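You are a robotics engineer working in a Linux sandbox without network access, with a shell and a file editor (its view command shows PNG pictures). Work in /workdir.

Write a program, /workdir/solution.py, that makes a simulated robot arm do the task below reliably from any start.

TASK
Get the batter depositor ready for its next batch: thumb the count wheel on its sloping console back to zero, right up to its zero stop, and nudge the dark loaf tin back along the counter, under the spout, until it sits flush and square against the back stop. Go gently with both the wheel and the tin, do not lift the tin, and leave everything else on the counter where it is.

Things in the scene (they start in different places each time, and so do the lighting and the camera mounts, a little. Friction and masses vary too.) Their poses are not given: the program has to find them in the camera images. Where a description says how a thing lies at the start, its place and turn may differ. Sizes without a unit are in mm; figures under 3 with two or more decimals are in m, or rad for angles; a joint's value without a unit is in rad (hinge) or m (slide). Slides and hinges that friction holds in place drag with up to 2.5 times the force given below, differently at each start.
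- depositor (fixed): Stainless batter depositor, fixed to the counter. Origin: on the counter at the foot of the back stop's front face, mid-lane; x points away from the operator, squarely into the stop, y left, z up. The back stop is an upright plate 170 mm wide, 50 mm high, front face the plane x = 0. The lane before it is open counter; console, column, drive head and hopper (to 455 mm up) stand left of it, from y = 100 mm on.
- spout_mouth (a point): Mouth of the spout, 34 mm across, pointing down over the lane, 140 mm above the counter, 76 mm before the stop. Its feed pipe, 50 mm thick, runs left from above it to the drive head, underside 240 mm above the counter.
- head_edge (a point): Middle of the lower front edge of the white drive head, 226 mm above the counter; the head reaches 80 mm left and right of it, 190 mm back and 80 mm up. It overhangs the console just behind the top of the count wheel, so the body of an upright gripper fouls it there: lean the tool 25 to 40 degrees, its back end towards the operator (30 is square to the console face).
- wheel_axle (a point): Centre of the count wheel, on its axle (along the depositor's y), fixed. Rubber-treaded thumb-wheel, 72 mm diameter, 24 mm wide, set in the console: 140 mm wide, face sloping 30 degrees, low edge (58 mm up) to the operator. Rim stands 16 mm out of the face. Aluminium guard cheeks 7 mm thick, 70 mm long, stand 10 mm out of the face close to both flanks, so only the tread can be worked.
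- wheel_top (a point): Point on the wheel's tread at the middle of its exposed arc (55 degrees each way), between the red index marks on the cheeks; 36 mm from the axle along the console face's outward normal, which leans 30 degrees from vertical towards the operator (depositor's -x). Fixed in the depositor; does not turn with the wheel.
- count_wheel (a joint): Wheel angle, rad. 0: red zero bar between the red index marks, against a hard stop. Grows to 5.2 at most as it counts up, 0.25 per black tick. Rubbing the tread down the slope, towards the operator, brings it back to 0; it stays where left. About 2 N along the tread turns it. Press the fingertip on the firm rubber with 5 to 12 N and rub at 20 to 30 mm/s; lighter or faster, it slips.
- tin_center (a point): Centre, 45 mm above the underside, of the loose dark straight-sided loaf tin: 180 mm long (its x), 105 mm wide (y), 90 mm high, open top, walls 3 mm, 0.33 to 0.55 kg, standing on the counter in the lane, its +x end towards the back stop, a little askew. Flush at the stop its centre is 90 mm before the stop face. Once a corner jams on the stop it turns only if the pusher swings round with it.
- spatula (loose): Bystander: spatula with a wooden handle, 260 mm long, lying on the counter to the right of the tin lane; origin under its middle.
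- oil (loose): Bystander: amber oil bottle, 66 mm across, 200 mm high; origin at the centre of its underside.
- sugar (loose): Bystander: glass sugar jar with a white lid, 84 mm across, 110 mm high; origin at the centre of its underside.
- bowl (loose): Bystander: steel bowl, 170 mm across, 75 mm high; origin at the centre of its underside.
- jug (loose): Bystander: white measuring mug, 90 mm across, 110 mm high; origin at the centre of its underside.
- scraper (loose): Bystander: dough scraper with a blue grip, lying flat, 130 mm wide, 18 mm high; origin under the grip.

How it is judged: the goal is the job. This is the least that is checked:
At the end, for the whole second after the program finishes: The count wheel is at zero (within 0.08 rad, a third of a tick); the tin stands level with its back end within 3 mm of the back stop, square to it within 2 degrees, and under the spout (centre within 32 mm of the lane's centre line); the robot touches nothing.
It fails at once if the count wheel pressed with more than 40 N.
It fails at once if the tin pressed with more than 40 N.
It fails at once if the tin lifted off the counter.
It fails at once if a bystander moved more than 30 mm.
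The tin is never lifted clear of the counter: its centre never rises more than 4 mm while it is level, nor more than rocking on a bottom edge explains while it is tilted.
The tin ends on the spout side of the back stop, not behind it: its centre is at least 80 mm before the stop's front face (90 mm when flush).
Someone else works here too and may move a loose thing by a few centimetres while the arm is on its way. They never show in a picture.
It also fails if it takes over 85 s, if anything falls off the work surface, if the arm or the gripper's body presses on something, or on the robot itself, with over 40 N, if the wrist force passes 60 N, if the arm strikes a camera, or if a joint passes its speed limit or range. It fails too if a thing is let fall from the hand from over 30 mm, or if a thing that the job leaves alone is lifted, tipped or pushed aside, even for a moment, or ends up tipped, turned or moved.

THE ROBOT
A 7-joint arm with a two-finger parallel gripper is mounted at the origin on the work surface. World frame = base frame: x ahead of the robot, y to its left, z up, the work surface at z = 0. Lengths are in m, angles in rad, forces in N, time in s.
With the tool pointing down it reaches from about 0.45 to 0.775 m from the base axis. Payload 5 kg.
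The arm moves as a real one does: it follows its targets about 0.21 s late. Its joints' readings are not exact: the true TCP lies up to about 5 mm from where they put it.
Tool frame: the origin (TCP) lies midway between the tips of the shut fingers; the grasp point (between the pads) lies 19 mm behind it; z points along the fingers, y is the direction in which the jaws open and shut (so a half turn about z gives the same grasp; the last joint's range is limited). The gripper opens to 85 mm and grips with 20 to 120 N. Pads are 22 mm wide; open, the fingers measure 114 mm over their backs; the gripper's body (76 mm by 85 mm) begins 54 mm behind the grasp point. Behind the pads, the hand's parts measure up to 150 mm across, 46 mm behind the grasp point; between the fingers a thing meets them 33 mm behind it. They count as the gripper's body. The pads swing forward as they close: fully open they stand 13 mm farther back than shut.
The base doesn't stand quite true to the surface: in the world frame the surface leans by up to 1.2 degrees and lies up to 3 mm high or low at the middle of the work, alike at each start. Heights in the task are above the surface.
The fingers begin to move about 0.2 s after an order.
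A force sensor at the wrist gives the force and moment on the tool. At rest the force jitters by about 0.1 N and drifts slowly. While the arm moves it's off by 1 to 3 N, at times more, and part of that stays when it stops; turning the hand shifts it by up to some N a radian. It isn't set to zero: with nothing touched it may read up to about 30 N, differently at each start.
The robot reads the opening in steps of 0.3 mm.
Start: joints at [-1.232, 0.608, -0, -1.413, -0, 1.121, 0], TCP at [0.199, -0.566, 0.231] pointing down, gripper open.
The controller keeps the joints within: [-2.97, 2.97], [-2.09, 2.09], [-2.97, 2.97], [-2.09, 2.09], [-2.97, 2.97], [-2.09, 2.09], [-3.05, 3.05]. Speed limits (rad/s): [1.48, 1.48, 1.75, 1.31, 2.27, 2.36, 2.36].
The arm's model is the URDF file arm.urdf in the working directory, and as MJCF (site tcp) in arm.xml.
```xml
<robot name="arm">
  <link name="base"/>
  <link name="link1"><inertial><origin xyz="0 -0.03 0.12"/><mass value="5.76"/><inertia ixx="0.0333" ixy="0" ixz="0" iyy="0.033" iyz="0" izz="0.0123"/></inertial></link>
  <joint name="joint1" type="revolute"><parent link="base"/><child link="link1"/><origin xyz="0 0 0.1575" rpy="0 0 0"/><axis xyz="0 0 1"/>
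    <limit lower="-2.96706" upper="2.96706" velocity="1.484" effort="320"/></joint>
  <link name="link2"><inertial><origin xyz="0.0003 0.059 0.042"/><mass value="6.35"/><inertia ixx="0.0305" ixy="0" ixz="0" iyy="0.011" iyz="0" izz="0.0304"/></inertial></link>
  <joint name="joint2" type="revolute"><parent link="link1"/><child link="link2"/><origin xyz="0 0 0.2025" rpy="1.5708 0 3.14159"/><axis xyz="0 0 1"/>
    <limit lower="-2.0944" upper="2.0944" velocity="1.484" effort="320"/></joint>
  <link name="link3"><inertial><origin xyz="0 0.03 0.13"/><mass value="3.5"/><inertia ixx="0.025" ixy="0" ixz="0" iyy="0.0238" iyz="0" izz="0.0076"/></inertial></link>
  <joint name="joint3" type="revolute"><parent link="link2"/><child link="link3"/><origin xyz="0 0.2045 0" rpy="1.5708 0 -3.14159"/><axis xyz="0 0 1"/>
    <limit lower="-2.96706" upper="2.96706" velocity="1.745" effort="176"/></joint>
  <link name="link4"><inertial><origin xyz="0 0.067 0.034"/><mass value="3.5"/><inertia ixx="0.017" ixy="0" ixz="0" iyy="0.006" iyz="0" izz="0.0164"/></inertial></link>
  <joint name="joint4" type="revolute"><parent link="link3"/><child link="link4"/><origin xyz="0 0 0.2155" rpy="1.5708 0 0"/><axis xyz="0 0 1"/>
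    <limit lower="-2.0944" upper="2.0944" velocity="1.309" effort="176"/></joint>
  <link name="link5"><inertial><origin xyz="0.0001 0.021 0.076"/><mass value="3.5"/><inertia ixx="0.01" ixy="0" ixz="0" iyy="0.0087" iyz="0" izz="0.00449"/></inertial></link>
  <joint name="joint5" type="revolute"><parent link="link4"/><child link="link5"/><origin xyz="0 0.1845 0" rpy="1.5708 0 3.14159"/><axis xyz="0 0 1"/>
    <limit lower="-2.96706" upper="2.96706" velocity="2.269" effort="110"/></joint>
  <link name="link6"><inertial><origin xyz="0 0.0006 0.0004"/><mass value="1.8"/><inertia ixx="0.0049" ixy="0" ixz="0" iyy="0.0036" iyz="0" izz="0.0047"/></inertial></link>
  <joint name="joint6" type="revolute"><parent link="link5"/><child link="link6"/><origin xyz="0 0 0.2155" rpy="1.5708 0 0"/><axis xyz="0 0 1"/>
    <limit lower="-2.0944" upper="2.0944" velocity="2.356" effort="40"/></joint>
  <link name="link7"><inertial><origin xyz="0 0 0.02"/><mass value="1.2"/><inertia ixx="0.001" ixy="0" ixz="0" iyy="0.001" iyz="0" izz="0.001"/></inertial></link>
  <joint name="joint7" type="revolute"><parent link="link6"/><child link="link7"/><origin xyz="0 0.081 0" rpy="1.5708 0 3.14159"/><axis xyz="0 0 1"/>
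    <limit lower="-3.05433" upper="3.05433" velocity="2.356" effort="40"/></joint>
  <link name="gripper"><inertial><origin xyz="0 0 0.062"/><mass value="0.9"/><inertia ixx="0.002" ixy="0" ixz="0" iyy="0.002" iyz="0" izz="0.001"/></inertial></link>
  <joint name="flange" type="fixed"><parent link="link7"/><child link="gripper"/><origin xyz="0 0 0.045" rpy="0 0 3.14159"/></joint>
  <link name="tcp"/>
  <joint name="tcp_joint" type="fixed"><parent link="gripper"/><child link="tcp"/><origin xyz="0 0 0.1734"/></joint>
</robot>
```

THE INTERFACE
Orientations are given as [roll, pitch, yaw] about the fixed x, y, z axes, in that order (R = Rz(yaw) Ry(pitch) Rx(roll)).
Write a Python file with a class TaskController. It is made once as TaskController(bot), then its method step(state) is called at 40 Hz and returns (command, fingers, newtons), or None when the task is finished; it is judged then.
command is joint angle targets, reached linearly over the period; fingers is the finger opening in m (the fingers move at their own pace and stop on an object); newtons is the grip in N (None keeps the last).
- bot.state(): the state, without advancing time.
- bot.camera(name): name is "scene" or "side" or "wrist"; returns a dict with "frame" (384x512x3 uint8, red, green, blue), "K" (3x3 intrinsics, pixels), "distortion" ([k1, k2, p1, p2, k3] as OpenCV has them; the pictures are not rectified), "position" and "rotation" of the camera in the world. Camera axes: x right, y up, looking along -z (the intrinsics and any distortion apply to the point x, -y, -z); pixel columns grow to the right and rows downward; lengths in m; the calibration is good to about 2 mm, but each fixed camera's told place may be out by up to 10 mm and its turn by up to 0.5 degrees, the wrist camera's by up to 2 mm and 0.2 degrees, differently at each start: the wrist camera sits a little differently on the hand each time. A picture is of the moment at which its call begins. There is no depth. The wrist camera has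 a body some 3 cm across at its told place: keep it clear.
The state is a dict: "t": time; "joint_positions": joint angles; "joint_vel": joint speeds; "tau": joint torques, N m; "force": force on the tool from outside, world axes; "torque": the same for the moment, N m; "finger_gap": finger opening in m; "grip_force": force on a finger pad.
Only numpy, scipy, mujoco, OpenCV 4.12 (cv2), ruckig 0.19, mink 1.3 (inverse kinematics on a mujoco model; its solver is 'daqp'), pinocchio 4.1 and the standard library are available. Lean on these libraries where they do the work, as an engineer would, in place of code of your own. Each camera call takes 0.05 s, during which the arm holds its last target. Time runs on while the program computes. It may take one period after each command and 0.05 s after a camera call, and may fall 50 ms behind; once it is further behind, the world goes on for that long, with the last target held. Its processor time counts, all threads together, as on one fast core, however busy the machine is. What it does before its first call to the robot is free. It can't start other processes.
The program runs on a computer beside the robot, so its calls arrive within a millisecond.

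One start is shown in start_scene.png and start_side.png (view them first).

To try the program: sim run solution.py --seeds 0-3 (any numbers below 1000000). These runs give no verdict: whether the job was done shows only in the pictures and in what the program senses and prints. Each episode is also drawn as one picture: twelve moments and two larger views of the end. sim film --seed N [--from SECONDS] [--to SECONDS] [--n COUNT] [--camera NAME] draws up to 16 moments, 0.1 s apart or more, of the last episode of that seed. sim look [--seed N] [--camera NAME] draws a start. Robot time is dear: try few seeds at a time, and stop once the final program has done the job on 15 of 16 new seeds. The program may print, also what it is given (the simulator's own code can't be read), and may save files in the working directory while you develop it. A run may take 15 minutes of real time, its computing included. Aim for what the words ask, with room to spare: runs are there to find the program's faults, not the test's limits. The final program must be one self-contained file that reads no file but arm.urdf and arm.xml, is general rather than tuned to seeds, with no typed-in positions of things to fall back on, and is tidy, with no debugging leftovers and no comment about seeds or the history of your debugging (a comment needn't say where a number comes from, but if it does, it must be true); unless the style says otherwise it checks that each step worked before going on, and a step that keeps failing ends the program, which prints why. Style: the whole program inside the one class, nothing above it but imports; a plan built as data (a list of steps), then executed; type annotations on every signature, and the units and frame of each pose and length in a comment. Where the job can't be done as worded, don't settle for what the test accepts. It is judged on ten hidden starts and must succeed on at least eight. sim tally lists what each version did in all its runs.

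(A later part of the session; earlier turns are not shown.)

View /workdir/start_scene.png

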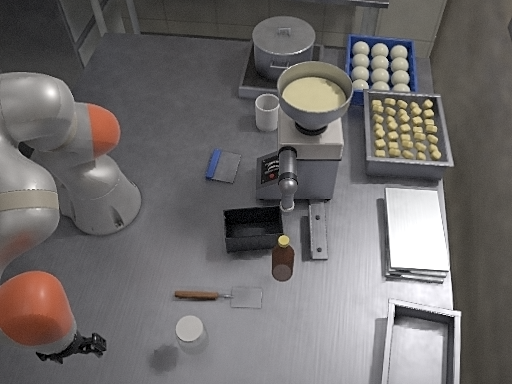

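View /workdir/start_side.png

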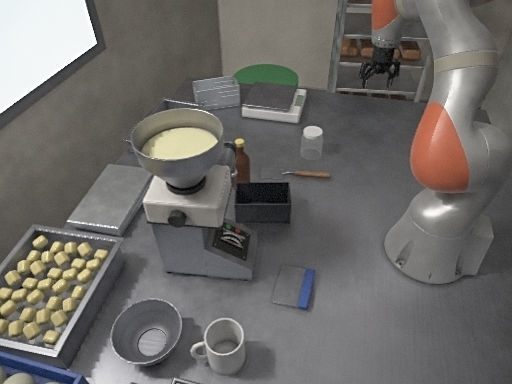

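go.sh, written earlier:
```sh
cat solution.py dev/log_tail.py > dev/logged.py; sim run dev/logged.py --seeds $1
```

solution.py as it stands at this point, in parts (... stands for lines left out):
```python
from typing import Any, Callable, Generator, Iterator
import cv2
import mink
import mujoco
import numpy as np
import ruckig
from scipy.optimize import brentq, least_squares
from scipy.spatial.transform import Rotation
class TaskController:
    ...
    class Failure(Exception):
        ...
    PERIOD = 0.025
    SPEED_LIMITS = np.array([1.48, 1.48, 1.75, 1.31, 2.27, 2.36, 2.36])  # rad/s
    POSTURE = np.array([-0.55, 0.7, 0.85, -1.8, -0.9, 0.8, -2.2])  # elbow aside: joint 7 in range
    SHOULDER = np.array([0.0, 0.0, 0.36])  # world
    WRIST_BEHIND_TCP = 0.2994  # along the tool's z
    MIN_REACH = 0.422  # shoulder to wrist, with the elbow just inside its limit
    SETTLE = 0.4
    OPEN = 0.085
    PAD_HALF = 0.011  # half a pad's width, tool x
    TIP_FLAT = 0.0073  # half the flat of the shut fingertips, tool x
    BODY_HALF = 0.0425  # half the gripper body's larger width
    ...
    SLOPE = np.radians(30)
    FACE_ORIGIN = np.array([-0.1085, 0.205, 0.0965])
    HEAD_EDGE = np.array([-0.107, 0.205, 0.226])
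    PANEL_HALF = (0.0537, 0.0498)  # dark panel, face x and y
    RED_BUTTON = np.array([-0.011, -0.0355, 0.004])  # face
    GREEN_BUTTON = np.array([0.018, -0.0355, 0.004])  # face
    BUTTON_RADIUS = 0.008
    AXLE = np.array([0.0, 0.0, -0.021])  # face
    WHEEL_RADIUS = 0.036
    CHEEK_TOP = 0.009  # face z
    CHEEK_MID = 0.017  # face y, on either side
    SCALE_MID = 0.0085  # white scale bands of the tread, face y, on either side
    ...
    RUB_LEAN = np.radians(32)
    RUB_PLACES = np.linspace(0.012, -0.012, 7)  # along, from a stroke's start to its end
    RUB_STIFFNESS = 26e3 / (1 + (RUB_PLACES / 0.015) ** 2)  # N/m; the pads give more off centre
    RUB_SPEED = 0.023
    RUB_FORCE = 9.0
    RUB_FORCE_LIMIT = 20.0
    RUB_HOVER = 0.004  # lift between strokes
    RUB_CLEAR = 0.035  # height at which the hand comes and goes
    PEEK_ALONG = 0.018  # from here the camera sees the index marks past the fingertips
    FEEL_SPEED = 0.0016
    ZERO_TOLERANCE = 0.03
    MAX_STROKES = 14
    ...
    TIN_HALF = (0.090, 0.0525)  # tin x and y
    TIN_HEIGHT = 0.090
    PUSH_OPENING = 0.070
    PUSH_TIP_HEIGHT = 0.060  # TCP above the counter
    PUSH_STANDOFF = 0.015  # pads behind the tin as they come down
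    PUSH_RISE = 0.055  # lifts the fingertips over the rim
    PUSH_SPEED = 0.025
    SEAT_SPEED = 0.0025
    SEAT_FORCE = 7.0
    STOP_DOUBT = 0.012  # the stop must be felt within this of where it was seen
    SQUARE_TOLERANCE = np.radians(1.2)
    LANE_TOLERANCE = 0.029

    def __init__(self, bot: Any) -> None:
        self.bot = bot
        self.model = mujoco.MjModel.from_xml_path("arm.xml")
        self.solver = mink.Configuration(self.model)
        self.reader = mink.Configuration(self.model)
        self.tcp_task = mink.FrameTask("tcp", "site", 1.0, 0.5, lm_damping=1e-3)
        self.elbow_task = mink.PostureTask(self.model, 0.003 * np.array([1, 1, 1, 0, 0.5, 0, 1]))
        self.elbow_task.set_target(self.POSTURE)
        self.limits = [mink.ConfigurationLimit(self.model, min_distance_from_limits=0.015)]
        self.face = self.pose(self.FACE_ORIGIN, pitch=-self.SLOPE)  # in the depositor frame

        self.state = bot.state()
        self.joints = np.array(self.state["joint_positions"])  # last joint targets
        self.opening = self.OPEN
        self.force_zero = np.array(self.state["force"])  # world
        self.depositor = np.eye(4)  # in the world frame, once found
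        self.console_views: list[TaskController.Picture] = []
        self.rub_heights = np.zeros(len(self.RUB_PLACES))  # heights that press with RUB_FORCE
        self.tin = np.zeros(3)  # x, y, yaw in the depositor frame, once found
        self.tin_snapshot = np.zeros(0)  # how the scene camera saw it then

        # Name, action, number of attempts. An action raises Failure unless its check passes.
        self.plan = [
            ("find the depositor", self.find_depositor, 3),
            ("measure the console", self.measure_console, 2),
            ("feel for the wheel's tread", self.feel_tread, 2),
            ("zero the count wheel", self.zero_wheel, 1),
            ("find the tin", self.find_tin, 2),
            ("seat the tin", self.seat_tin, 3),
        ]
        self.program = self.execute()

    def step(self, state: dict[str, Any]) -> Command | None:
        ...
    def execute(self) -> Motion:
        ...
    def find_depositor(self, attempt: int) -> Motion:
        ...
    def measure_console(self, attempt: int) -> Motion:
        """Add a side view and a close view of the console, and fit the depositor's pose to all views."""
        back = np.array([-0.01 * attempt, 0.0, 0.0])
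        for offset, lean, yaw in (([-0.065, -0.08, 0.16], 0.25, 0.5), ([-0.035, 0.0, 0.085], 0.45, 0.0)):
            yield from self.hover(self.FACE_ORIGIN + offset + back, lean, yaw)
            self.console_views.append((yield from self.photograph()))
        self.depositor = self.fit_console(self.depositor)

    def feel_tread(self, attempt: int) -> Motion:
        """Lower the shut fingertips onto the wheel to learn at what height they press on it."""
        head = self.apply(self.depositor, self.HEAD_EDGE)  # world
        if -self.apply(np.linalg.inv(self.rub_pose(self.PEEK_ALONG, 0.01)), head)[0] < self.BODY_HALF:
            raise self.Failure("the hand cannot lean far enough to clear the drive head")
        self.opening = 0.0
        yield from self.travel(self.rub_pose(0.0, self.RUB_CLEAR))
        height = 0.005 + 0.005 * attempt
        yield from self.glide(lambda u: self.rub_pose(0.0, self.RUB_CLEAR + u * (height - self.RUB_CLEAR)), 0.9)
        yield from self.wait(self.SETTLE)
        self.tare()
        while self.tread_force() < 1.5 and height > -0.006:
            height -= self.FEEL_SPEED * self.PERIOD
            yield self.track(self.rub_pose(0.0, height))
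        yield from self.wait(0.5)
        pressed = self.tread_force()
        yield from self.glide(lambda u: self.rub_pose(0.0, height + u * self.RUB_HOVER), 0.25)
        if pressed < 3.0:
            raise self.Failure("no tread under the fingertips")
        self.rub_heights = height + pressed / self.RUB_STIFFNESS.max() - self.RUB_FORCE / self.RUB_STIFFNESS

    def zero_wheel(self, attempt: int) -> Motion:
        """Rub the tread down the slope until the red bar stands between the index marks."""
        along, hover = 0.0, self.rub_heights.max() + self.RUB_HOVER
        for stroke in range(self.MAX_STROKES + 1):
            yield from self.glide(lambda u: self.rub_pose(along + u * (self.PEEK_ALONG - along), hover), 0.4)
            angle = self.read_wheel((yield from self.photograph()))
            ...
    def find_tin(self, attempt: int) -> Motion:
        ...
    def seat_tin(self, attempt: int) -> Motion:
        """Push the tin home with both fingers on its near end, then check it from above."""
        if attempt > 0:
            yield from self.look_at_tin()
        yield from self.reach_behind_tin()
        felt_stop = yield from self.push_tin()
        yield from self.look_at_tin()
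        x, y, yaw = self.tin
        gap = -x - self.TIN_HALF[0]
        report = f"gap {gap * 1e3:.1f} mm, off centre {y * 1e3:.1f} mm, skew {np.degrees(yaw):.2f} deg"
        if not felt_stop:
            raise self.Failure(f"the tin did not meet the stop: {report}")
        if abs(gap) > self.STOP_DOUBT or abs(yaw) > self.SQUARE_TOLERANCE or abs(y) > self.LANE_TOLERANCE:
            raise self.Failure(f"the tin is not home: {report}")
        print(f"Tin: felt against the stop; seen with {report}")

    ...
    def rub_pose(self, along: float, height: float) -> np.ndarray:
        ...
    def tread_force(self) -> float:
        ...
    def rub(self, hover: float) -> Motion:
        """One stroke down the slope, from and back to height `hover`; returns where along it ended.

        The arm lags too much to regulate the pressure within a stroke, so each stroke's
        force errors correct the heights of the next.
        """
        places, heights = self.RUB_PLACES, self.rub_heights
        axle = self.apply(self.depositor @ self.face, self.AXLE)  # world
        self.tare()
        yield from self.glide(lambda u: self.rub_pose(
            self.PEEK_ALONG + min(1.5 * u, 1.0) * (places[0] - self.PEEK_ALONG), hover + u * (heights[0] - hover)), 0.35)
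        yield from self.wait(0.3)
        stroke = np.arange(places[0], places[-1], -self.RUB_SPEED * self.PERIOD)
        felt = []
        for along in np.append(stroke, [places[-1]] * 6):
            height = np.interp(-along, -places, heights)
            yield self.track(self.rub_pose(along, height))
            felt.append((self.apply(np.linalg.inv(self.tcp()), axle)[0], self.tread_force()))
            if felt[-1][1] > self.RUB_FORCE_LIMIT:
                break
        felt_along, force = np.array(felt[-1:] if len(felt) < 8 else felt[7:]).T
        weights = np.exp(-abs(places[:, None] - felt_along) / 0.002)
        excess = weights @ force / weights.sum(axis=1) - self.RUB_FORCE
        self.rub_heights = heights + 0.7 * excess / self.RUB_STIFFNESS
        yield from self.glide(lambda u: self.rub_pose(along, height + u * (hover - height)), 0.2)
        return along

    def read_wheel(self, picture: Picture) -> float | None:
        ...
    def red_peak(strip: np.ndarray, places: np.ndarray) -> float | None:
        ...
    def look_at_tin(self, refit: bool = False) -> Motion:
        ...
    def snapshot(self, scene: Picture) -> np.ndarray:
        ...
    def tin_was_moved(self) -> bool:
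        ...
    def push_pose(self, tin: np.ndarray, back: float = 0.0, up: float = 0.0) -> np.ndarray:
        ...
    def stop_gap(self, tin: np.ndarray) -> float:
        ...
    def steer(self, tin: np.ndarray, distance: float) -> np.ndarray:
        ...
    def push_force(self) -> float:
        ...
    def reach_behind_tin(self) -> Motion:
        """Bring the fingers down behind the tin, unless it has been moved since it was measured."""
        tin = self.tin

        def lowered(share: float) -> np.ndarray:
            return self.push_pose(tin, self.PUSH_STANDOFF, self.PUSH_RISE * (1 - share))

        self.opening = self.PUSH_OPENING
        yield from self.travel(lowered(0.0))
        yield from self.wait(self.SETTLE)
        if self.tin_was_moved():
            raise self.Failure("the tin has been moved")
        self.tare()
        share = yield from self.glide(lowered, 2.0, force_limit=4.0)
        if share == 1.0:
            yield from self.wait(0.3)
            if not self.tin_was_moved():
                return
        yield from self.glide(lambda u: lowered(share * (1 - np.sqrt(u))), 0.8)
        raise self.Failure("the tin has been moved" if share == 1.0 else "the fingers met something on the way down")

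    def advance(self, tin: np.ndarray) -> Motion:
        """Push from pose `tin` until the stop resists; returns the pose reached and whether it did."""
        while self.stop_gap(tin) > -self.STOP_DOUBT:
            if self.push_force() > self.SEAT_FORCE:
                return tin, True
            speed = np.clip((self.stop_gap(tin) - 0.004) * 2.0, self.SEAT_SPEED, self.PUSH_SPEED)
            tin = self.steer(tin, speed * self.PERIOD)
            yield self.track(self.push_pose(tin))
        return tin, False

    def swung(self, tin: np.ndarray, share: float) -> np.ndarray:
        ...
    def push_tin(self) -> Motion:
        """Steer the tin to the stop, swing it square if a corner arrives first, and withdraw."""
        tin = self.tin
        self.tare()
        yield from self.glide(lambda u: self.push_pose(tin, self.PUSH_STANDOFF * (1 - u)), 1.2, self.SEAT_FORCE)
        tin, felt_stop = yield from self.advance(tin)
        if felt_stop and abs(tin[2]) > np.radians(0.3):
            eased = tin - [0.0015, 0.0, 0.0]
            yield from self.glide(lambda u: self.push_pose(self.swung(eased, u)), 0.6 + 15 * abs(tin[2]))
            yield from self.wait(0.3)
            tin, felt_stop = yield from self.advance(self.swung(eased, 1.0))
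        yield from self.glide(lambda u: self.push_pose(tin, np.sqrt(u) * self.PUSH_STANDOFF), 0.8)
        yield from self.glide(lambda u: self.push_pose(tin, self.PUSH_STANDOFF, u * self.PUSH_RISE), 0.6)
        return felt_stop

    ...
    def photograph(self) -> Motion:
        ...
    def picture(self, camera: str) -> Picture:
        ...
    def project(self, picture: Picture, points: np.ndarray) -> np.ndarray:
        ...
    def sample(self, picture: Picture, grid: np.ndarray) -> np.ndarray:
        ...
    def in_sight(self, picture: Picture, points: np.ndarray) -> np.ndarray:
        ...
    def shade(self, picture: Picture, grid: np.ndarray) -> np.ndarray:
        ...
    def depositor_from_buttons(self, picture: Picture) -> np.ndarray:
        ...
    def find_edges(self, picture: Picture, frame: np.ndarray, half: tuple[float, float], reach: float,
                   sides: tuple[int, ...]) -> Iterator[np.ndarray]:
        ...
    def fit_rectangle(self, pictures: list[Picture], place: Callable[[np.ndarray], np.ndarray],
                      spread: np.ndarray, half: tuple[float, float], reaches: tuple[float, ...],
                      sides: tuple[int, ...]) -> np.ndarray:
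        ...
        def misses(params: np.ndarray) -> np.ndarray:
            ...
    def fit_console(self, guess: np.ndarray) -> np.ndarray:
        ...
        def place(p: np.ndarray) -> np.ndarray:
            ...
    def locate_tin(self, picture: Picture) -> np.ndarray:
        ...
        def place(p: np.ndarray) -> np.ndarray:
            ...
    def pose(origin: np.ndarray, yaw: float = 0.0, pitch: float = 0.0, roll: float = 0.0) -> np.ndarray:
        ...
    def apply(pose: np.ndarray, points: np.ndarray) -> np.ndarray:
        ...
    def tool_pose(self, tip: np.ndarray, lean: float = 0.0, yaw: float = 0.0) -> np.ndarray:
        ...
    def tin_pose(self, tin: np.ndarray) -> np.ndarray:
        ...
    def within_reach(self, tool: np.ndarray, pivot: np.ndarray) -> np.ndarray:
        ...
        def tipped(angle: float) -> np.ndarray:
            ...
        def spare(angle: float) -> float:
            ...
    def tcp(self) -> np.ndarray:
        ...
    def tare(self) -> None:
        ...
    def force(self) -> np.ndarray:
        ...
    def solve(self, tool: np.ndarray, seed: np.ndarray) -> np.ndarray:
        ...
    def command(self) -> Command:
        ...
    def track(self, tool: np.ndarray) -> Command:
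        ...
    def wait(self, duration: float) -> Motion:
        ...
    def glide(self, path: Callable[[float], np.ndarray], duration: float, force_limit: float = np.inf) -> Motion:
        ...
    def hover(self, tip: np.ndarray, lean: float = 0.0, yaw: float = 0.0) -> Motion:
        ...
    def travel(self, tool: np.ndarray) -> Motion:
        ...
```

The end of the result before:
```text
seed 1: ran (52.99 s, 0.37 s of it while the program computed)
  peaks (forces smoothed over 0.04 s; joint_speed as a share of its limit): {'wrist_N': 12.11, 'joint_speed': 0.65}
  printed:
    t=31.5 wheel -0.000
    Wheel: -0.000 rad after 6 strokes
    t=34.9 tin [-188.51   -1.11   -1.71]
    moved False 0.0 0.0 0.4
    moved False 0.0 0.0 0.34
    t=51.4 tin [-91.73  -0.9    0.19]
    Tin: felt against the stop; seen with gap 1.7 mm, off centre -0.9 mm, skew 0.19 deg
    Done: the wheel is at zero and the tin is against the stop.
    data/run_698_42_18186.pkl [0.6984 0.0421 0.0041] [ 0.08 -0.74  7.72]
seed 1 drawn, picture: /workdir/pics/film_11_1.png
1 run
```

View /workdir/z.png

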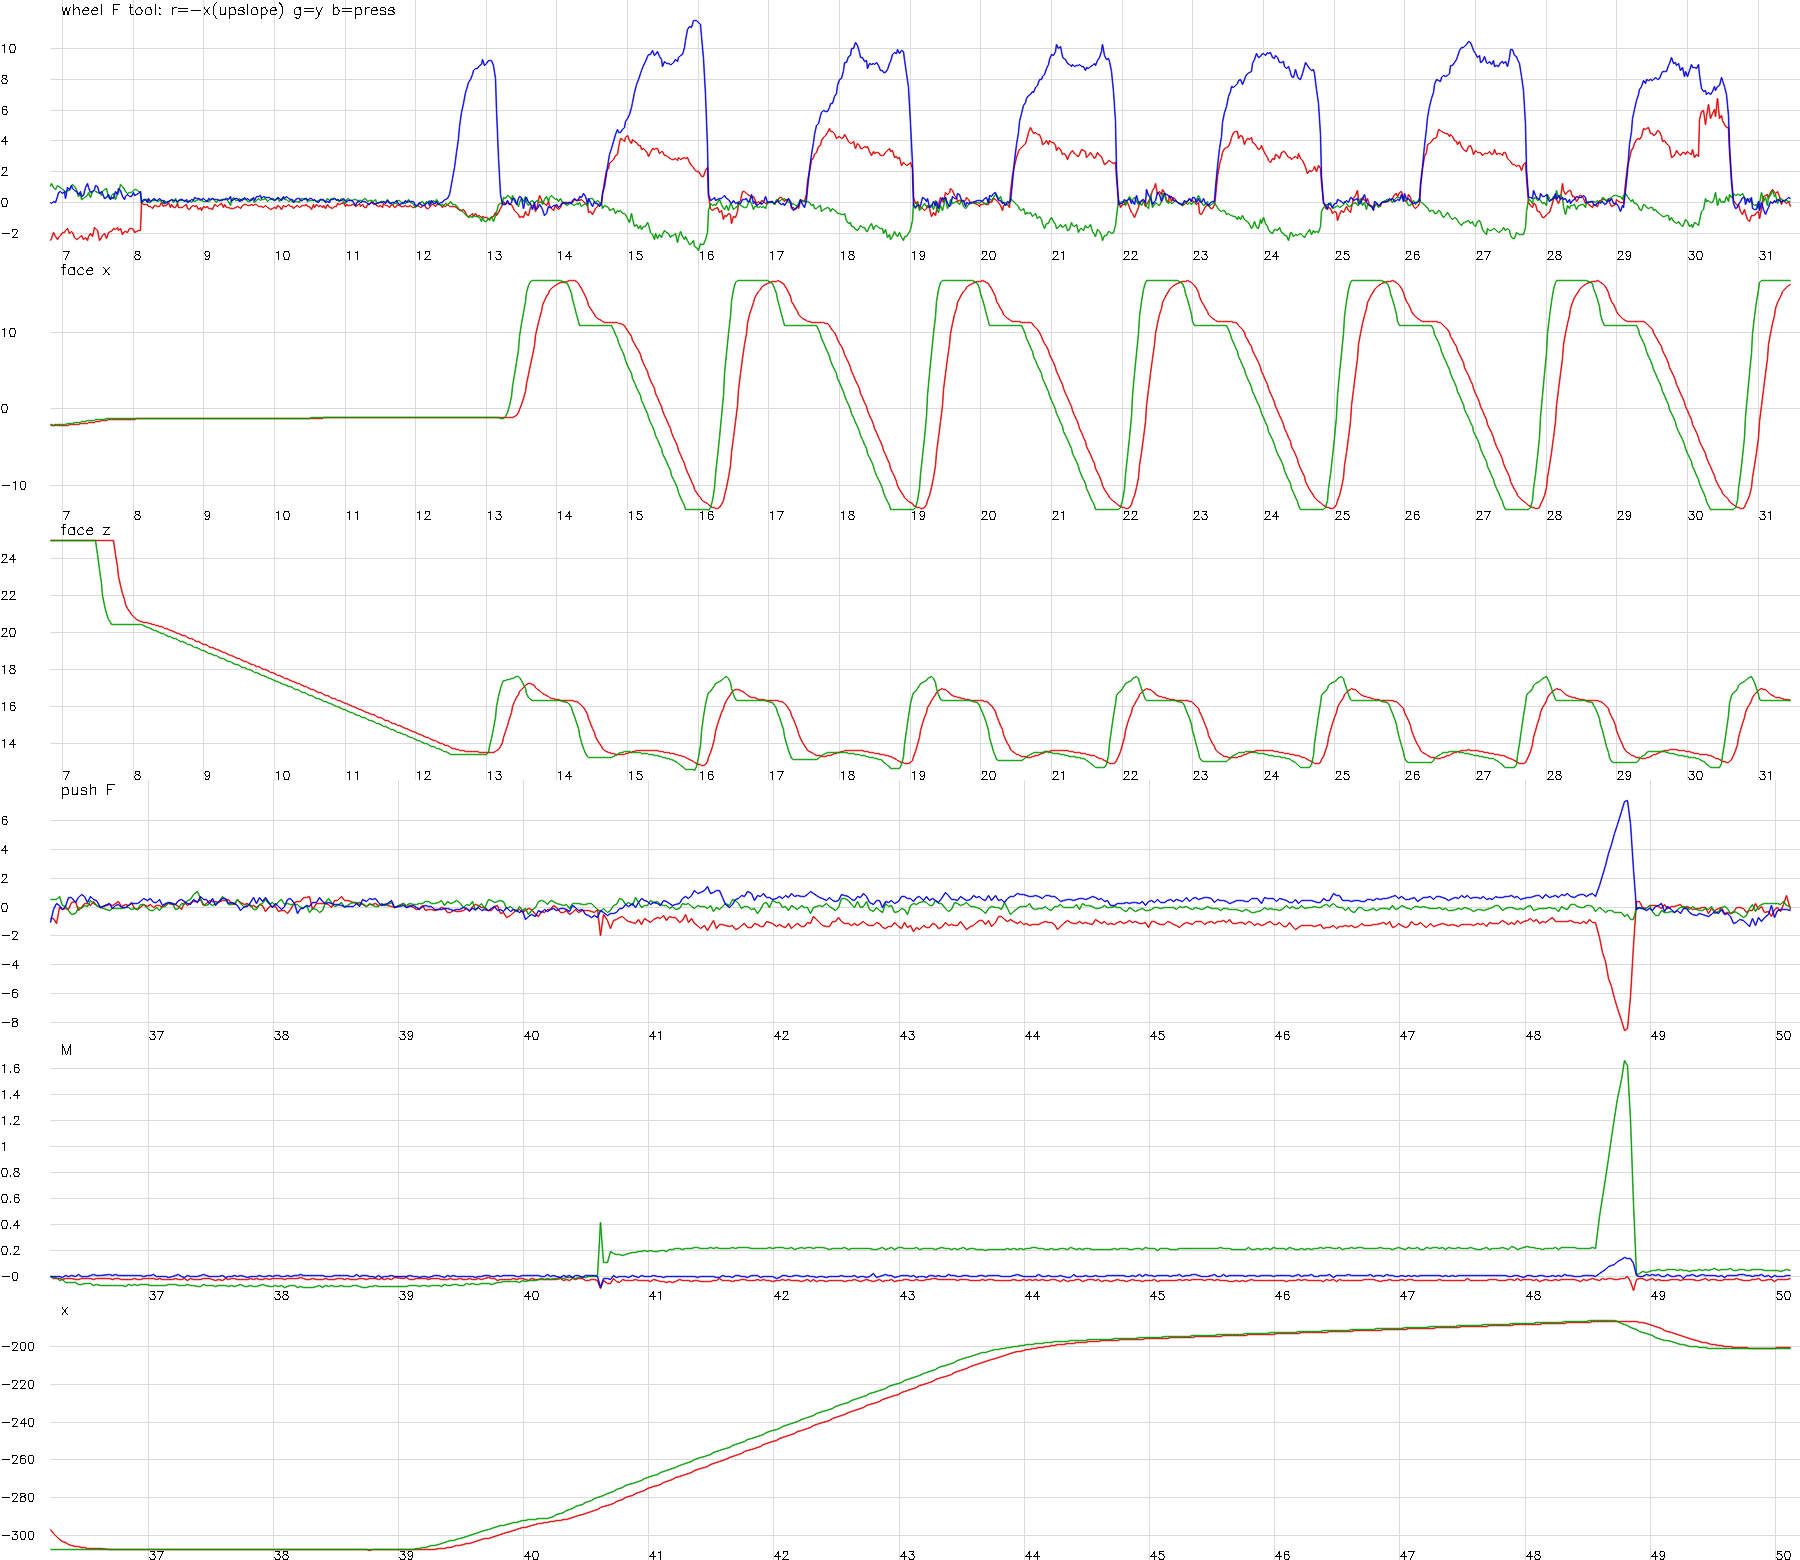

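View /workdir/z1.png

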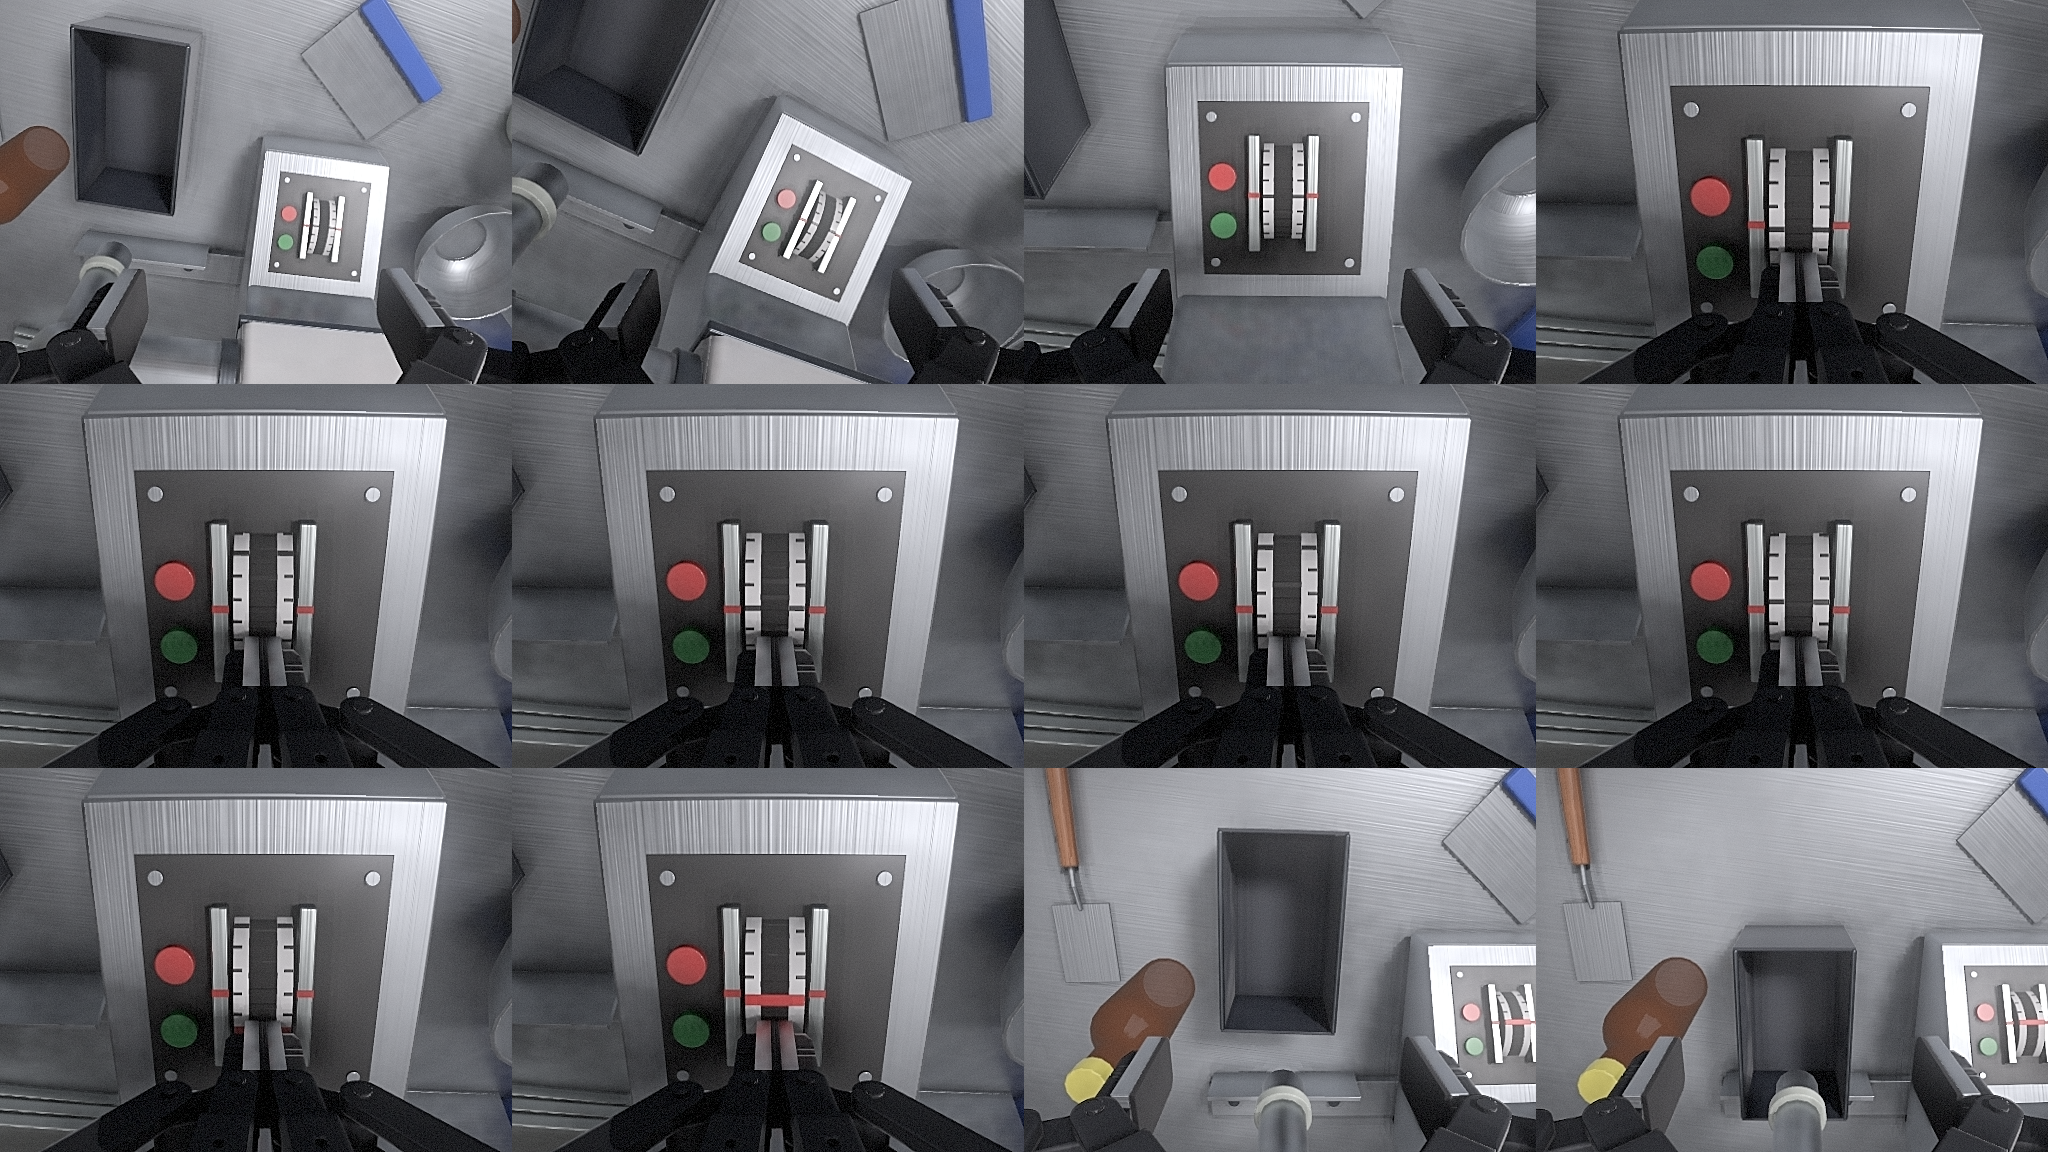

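```bash
cd /workdir; python - <<'E'
s=open('solution.py').read()
def between(a,b,new):
    global s
    i=s.index(a);j=s.index(b,i);s=s[:i]+new+s[j:]
between("    def advance","    def swung",'''    def advance(self, tin: np.ndarray, back: float = 0.0) -> Motion:
        """Push a tin at pose `tin`, from `back` behind it, until the stop resists.

        Returns the pose the fingers have brought it to and whether the stop was felt.
        """
        tin = tin - back * np.array([np.cos(tin[2]), np.sin(tin[2]), 0.0])
        speed = 0.0
        while self.stop_gap(tin) > -self.STOP_DOUBT:
            if self.push_force() > self.SEAT_FORCE:
                return tin, True
            wanted = np.clip((self.stop_gap(tin) - 0.004) * 2.0, self.SEAT_SPEED, self.PUSH_SPEED)
            speed = min(wanted, speed + 0.05 * self.PERIOD)
            distance = speed * self.PERIOD
            back -= distance
            straight = tin + distance * np.array([np.cos(tin[2]), np.sin(tin[2]), 0.0])
            tin = straight if back > 0.0 else self.steer(tin, distance)
            yield self.track(self.push_pose(tin))
        return tin, False

''')
between("        tin = self.tin\n        self.tare()\n        yield from self.glide(lambda u: self.push_pose(tin, self.PUSH_STANDOFF * (1","        if felt_stop and","""        self.tare()
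        tin, felt_stop = yield from self.advance(self.tin, self.PUSH_STANDOFF)
""")
s=s.replace("STOP_DOUBT = 0.012  # the stop must be felt within this of where it was seen","STOP_DOUBT = 0.018  # the stop must be felt within this of where it was seen\n    GAP_TOLERANCE = 0.010  # of the camera's cross-check; touch decides that the tin is flush")
s=s.replace("abs(gap) > self.STOP_DOUBT","abs(gap) > self.GAP_TOLERANCE")
open('solution.py','w').write(s)
E
cat > dev/sm.py <<'E'
from dev.an import *
rows=[]
for f in sys.argv[1:]:
    r,s=load(f);L=r['L'];f4=lambda p:dict(p,image=p['image'].astype('f4'))
    w=[l for l in L if 'rub' in l['ph'] and l['ph'][-1]=='rub'];N=np.array([-(l['T'][:3,2]@l['F']) for l in w])
    fe=max(np.linalg.norm(l['F']) for l in L if 'feel_tread' in l['ph'])
    hs=[s.apply(np.linalg.inv(l['C']),s.apply(np.linalg.inv(r['D'])@r['D0']@s.face,s.AXLE))[2] for l in L if l['ph'][-1:]==['feel_tread']]
    p=[l for l in L if 'push_tin' in l['ph']]
    print(f,'rubN',np.percentile(N,[0,10,50,100]).round(1),'feel',fe.round(1),(1e3*hs[-1]-36).round(1),end=' ')
    if p:
        k=np.argmax([np.linalg.norm(l['F']) for l in p]);print('seat',p[k]['F'].round(1),'x',(p[k]['T'][0,3]*1e3+191).round(1),'cop',(1e3*(p[k]['M']-p[0]['M'])[2]/-p[k]['F'][0]).round(0),end=' ')
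    P=[q for q in r['P'] if q['t']>[l['t'] for l in L if 'zero_wheel' in l['ph']][-1]]
    s.tin=s.locate_tin(f4(P[0]));c=s.snapshot(f4(r['S'][0]))-s.snapshot(f4(r['S'][1]));print('chg since t0',np.mean(abs(c-np.median(c))>.7).round(3))
    t=s.locate_tin(f4(P[-1]))
    X,Y=np.meshgrid(np.arange(-.06,.04,.00025),np.arange(.11,-.11,-.0005))
    def top(p,z):
        im=s.sample(f4(p),s.apply(s.depositor,np.stack([X,Y,X*0+z],-1)));im=np.clip(im*130/np.percentile(im,70),0,255);im[::6,240]=(255,0,0);return cv2.resize(im,(256,384)).astype('u1')
    wh=[q for q in r['P'] if q['t']<P[0]['t']][-1]
    rows.append(cv2.hconcat([wh['image'][:,130:386],P[0]['image'],P[-1]['image'],top(P[0],.05),top(P[-1],.09)]))
cv2.imwrite('z.png',cv2.vconcat(rows)[...,::-1])
E
sh dev/go.sh 3-6; python -m dev.sm $(ls -t data/run*|head -4)
```

View /workdir/z.png

```text
seed 3: ran (52.12 s, 0.64 s of it while the program computed)
  peaks (forces smoothed over 0.04 s; joint_speed as a share of its limit): {'wrist_N': 11.31, 'joint_speed': 0.65}
  printed:
    t=28.8 wheel 0.003
    Wheel: 0.003 rad after 5 strokes
    t=32.1 tin [-199.7    -0.3    -7.48]
    moved False 0.002 0.007 1.1
    moved False 0.002 0.005 1.09
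    seat the tin, attempt 1: the edges in the picture do not fit
    seat the tin, attempt 2: the edges in the picture do not fit
    seat the tin, attempt 3: the edges in the picture do not fit
    Stopped: could not seat the tin.
    data/run_717_-82_18269.pkl [ 0.717  -0.0823  0.0022] [ 0.31 -0.94  1.04]
seed 4: ran (48.61 s, 0.33 s of it while the program computed)
  peaks (forces smoothed over 0.04 s; joint_speed as a share of its limit): {'wrist_N': 11.64, 'joint_speed': 0.65}
  printed:
    t=27.3 wheel 0.002
    Wheel: 0.002 rad after 5 strokes
    t=30.7 tin [-188.97   -2.39   -0.28]
    moved False 0.0 0.002 0.47
    moved False 0.0 0.003 0.52
    t=47.0 tin [-93.05  -1.12   0.18]
    Tin: felt against the stop; seen with gap 3.0 mm, off centre -1.1 mm, skew 0.18 deg
    Done: the wheel is at zero and the tin is against the stop.
    data/run_703_13_18267.pkl [0.7033 0.0131 0.0013] [ 0.43 -1.06 -1.95]
seed 5: ran (45.38 s, 0.33 s of it while the program computed)
  peaks (forces smoothed over 0.04 s; joint_speed as a share of its limit): {'wrist_N': 12.03, 'joint_speed': 0.65}
  printed:
    find the depositor, attempt 1: the console's buttons are not in sight
    t=20.1 wheel 0.119
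    t=23.1 wheel 0.007
    Wheel: 0.007 rad after 3 strokes
    t=26.4 tin [-195.83   -0.77  -10.19]
    moved False 0.0 0.0 0.32
    moved False 0.0 0.0 0.38
    t=43.8 tin [-89.04  -4.19  -0.24]
    Tin: felt against the stop; seen with gap -1.0 mm, off centre -4.2 mm, skew -0.24 deg
    Done: the wheel is at zero and the tin is against the stop.
    data/run_727_15_18264.pkl [0.7267 0.015  0.0023] [ 0.41 -1.23 -4.69]
seed 6: ran (45.93 s, 0.35 s of it while the program computed)
  peaks (forces smoothed over 0.04 s; joint_speed as a share of its limit): {'wrist_N': 11.94, 'joint_speed': 0.65}
  printed:
    t=26.0 wheel 0.003
    Wheel: 0.003 rad after 4 strokes
    t=29.5 tin [-147.      3.97   -3.54]
    moved False 0.0 0.018 0.6
    moved False 0.0 0.012 0.54
    t=44.3 tin [-9.136e+01  6.000e-02  1.600e-01]
    Tin: felt against the stop; seen with gap 1.4 mm, off centre 0.1 mm, skew 0.16 deg
    Done: the wheel is at zero and the tin is against the stop.
    data/run_694_-61_18263.pkl [ 0.6938 -0.0614  0.0024] [ 0.41 -0.8  -2.74]
seed 3 drawn, picture: /workdir/pics/film_15_3.png
seed 4 drawn, picture: /workdir/pics/film_15_4.png
seed 5 drawn, picture: /workdir/pics/film_15_5.png
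seed 6 drawn, picture: /workdir/pics/film_15_6.png
4 run
data/run_717_-82_18269.pkl rubN [ 6.2  7.5  8.9 11. ] feel 10.5 -2.1 seat [-9.3 -0.7  6.7] x 5.2 cop 20.0 chg since t0 0.002
Traceback (most recent call last):
  File "/workdir/dev/sm.py", line 14, in <module>
    t=s.locate_tin(f4(P[-1]))
  File "/workdir/solution.py", line 542, in locate_tin
    return guess + self.fit_rectangle([picture], place, spread, self.TIN_HALF, (0.006, 0.004), (0, 1, 3))[:3]
                   ~~~~~~~~~~~~~~~~~~^^^^^^^^^^^^^^^^^^^^^^^^^^^^^^^^^^^^^^^^^^^^^^^^^^^^^^^^^^^^^^^^^^^^
  File "/workdir/solution.py", line 503, in fit_rectangle
    raise self.Failure("the edges in the picture do not fit")
solution.TaskController.Failure: the edges in the picture do not fit
```

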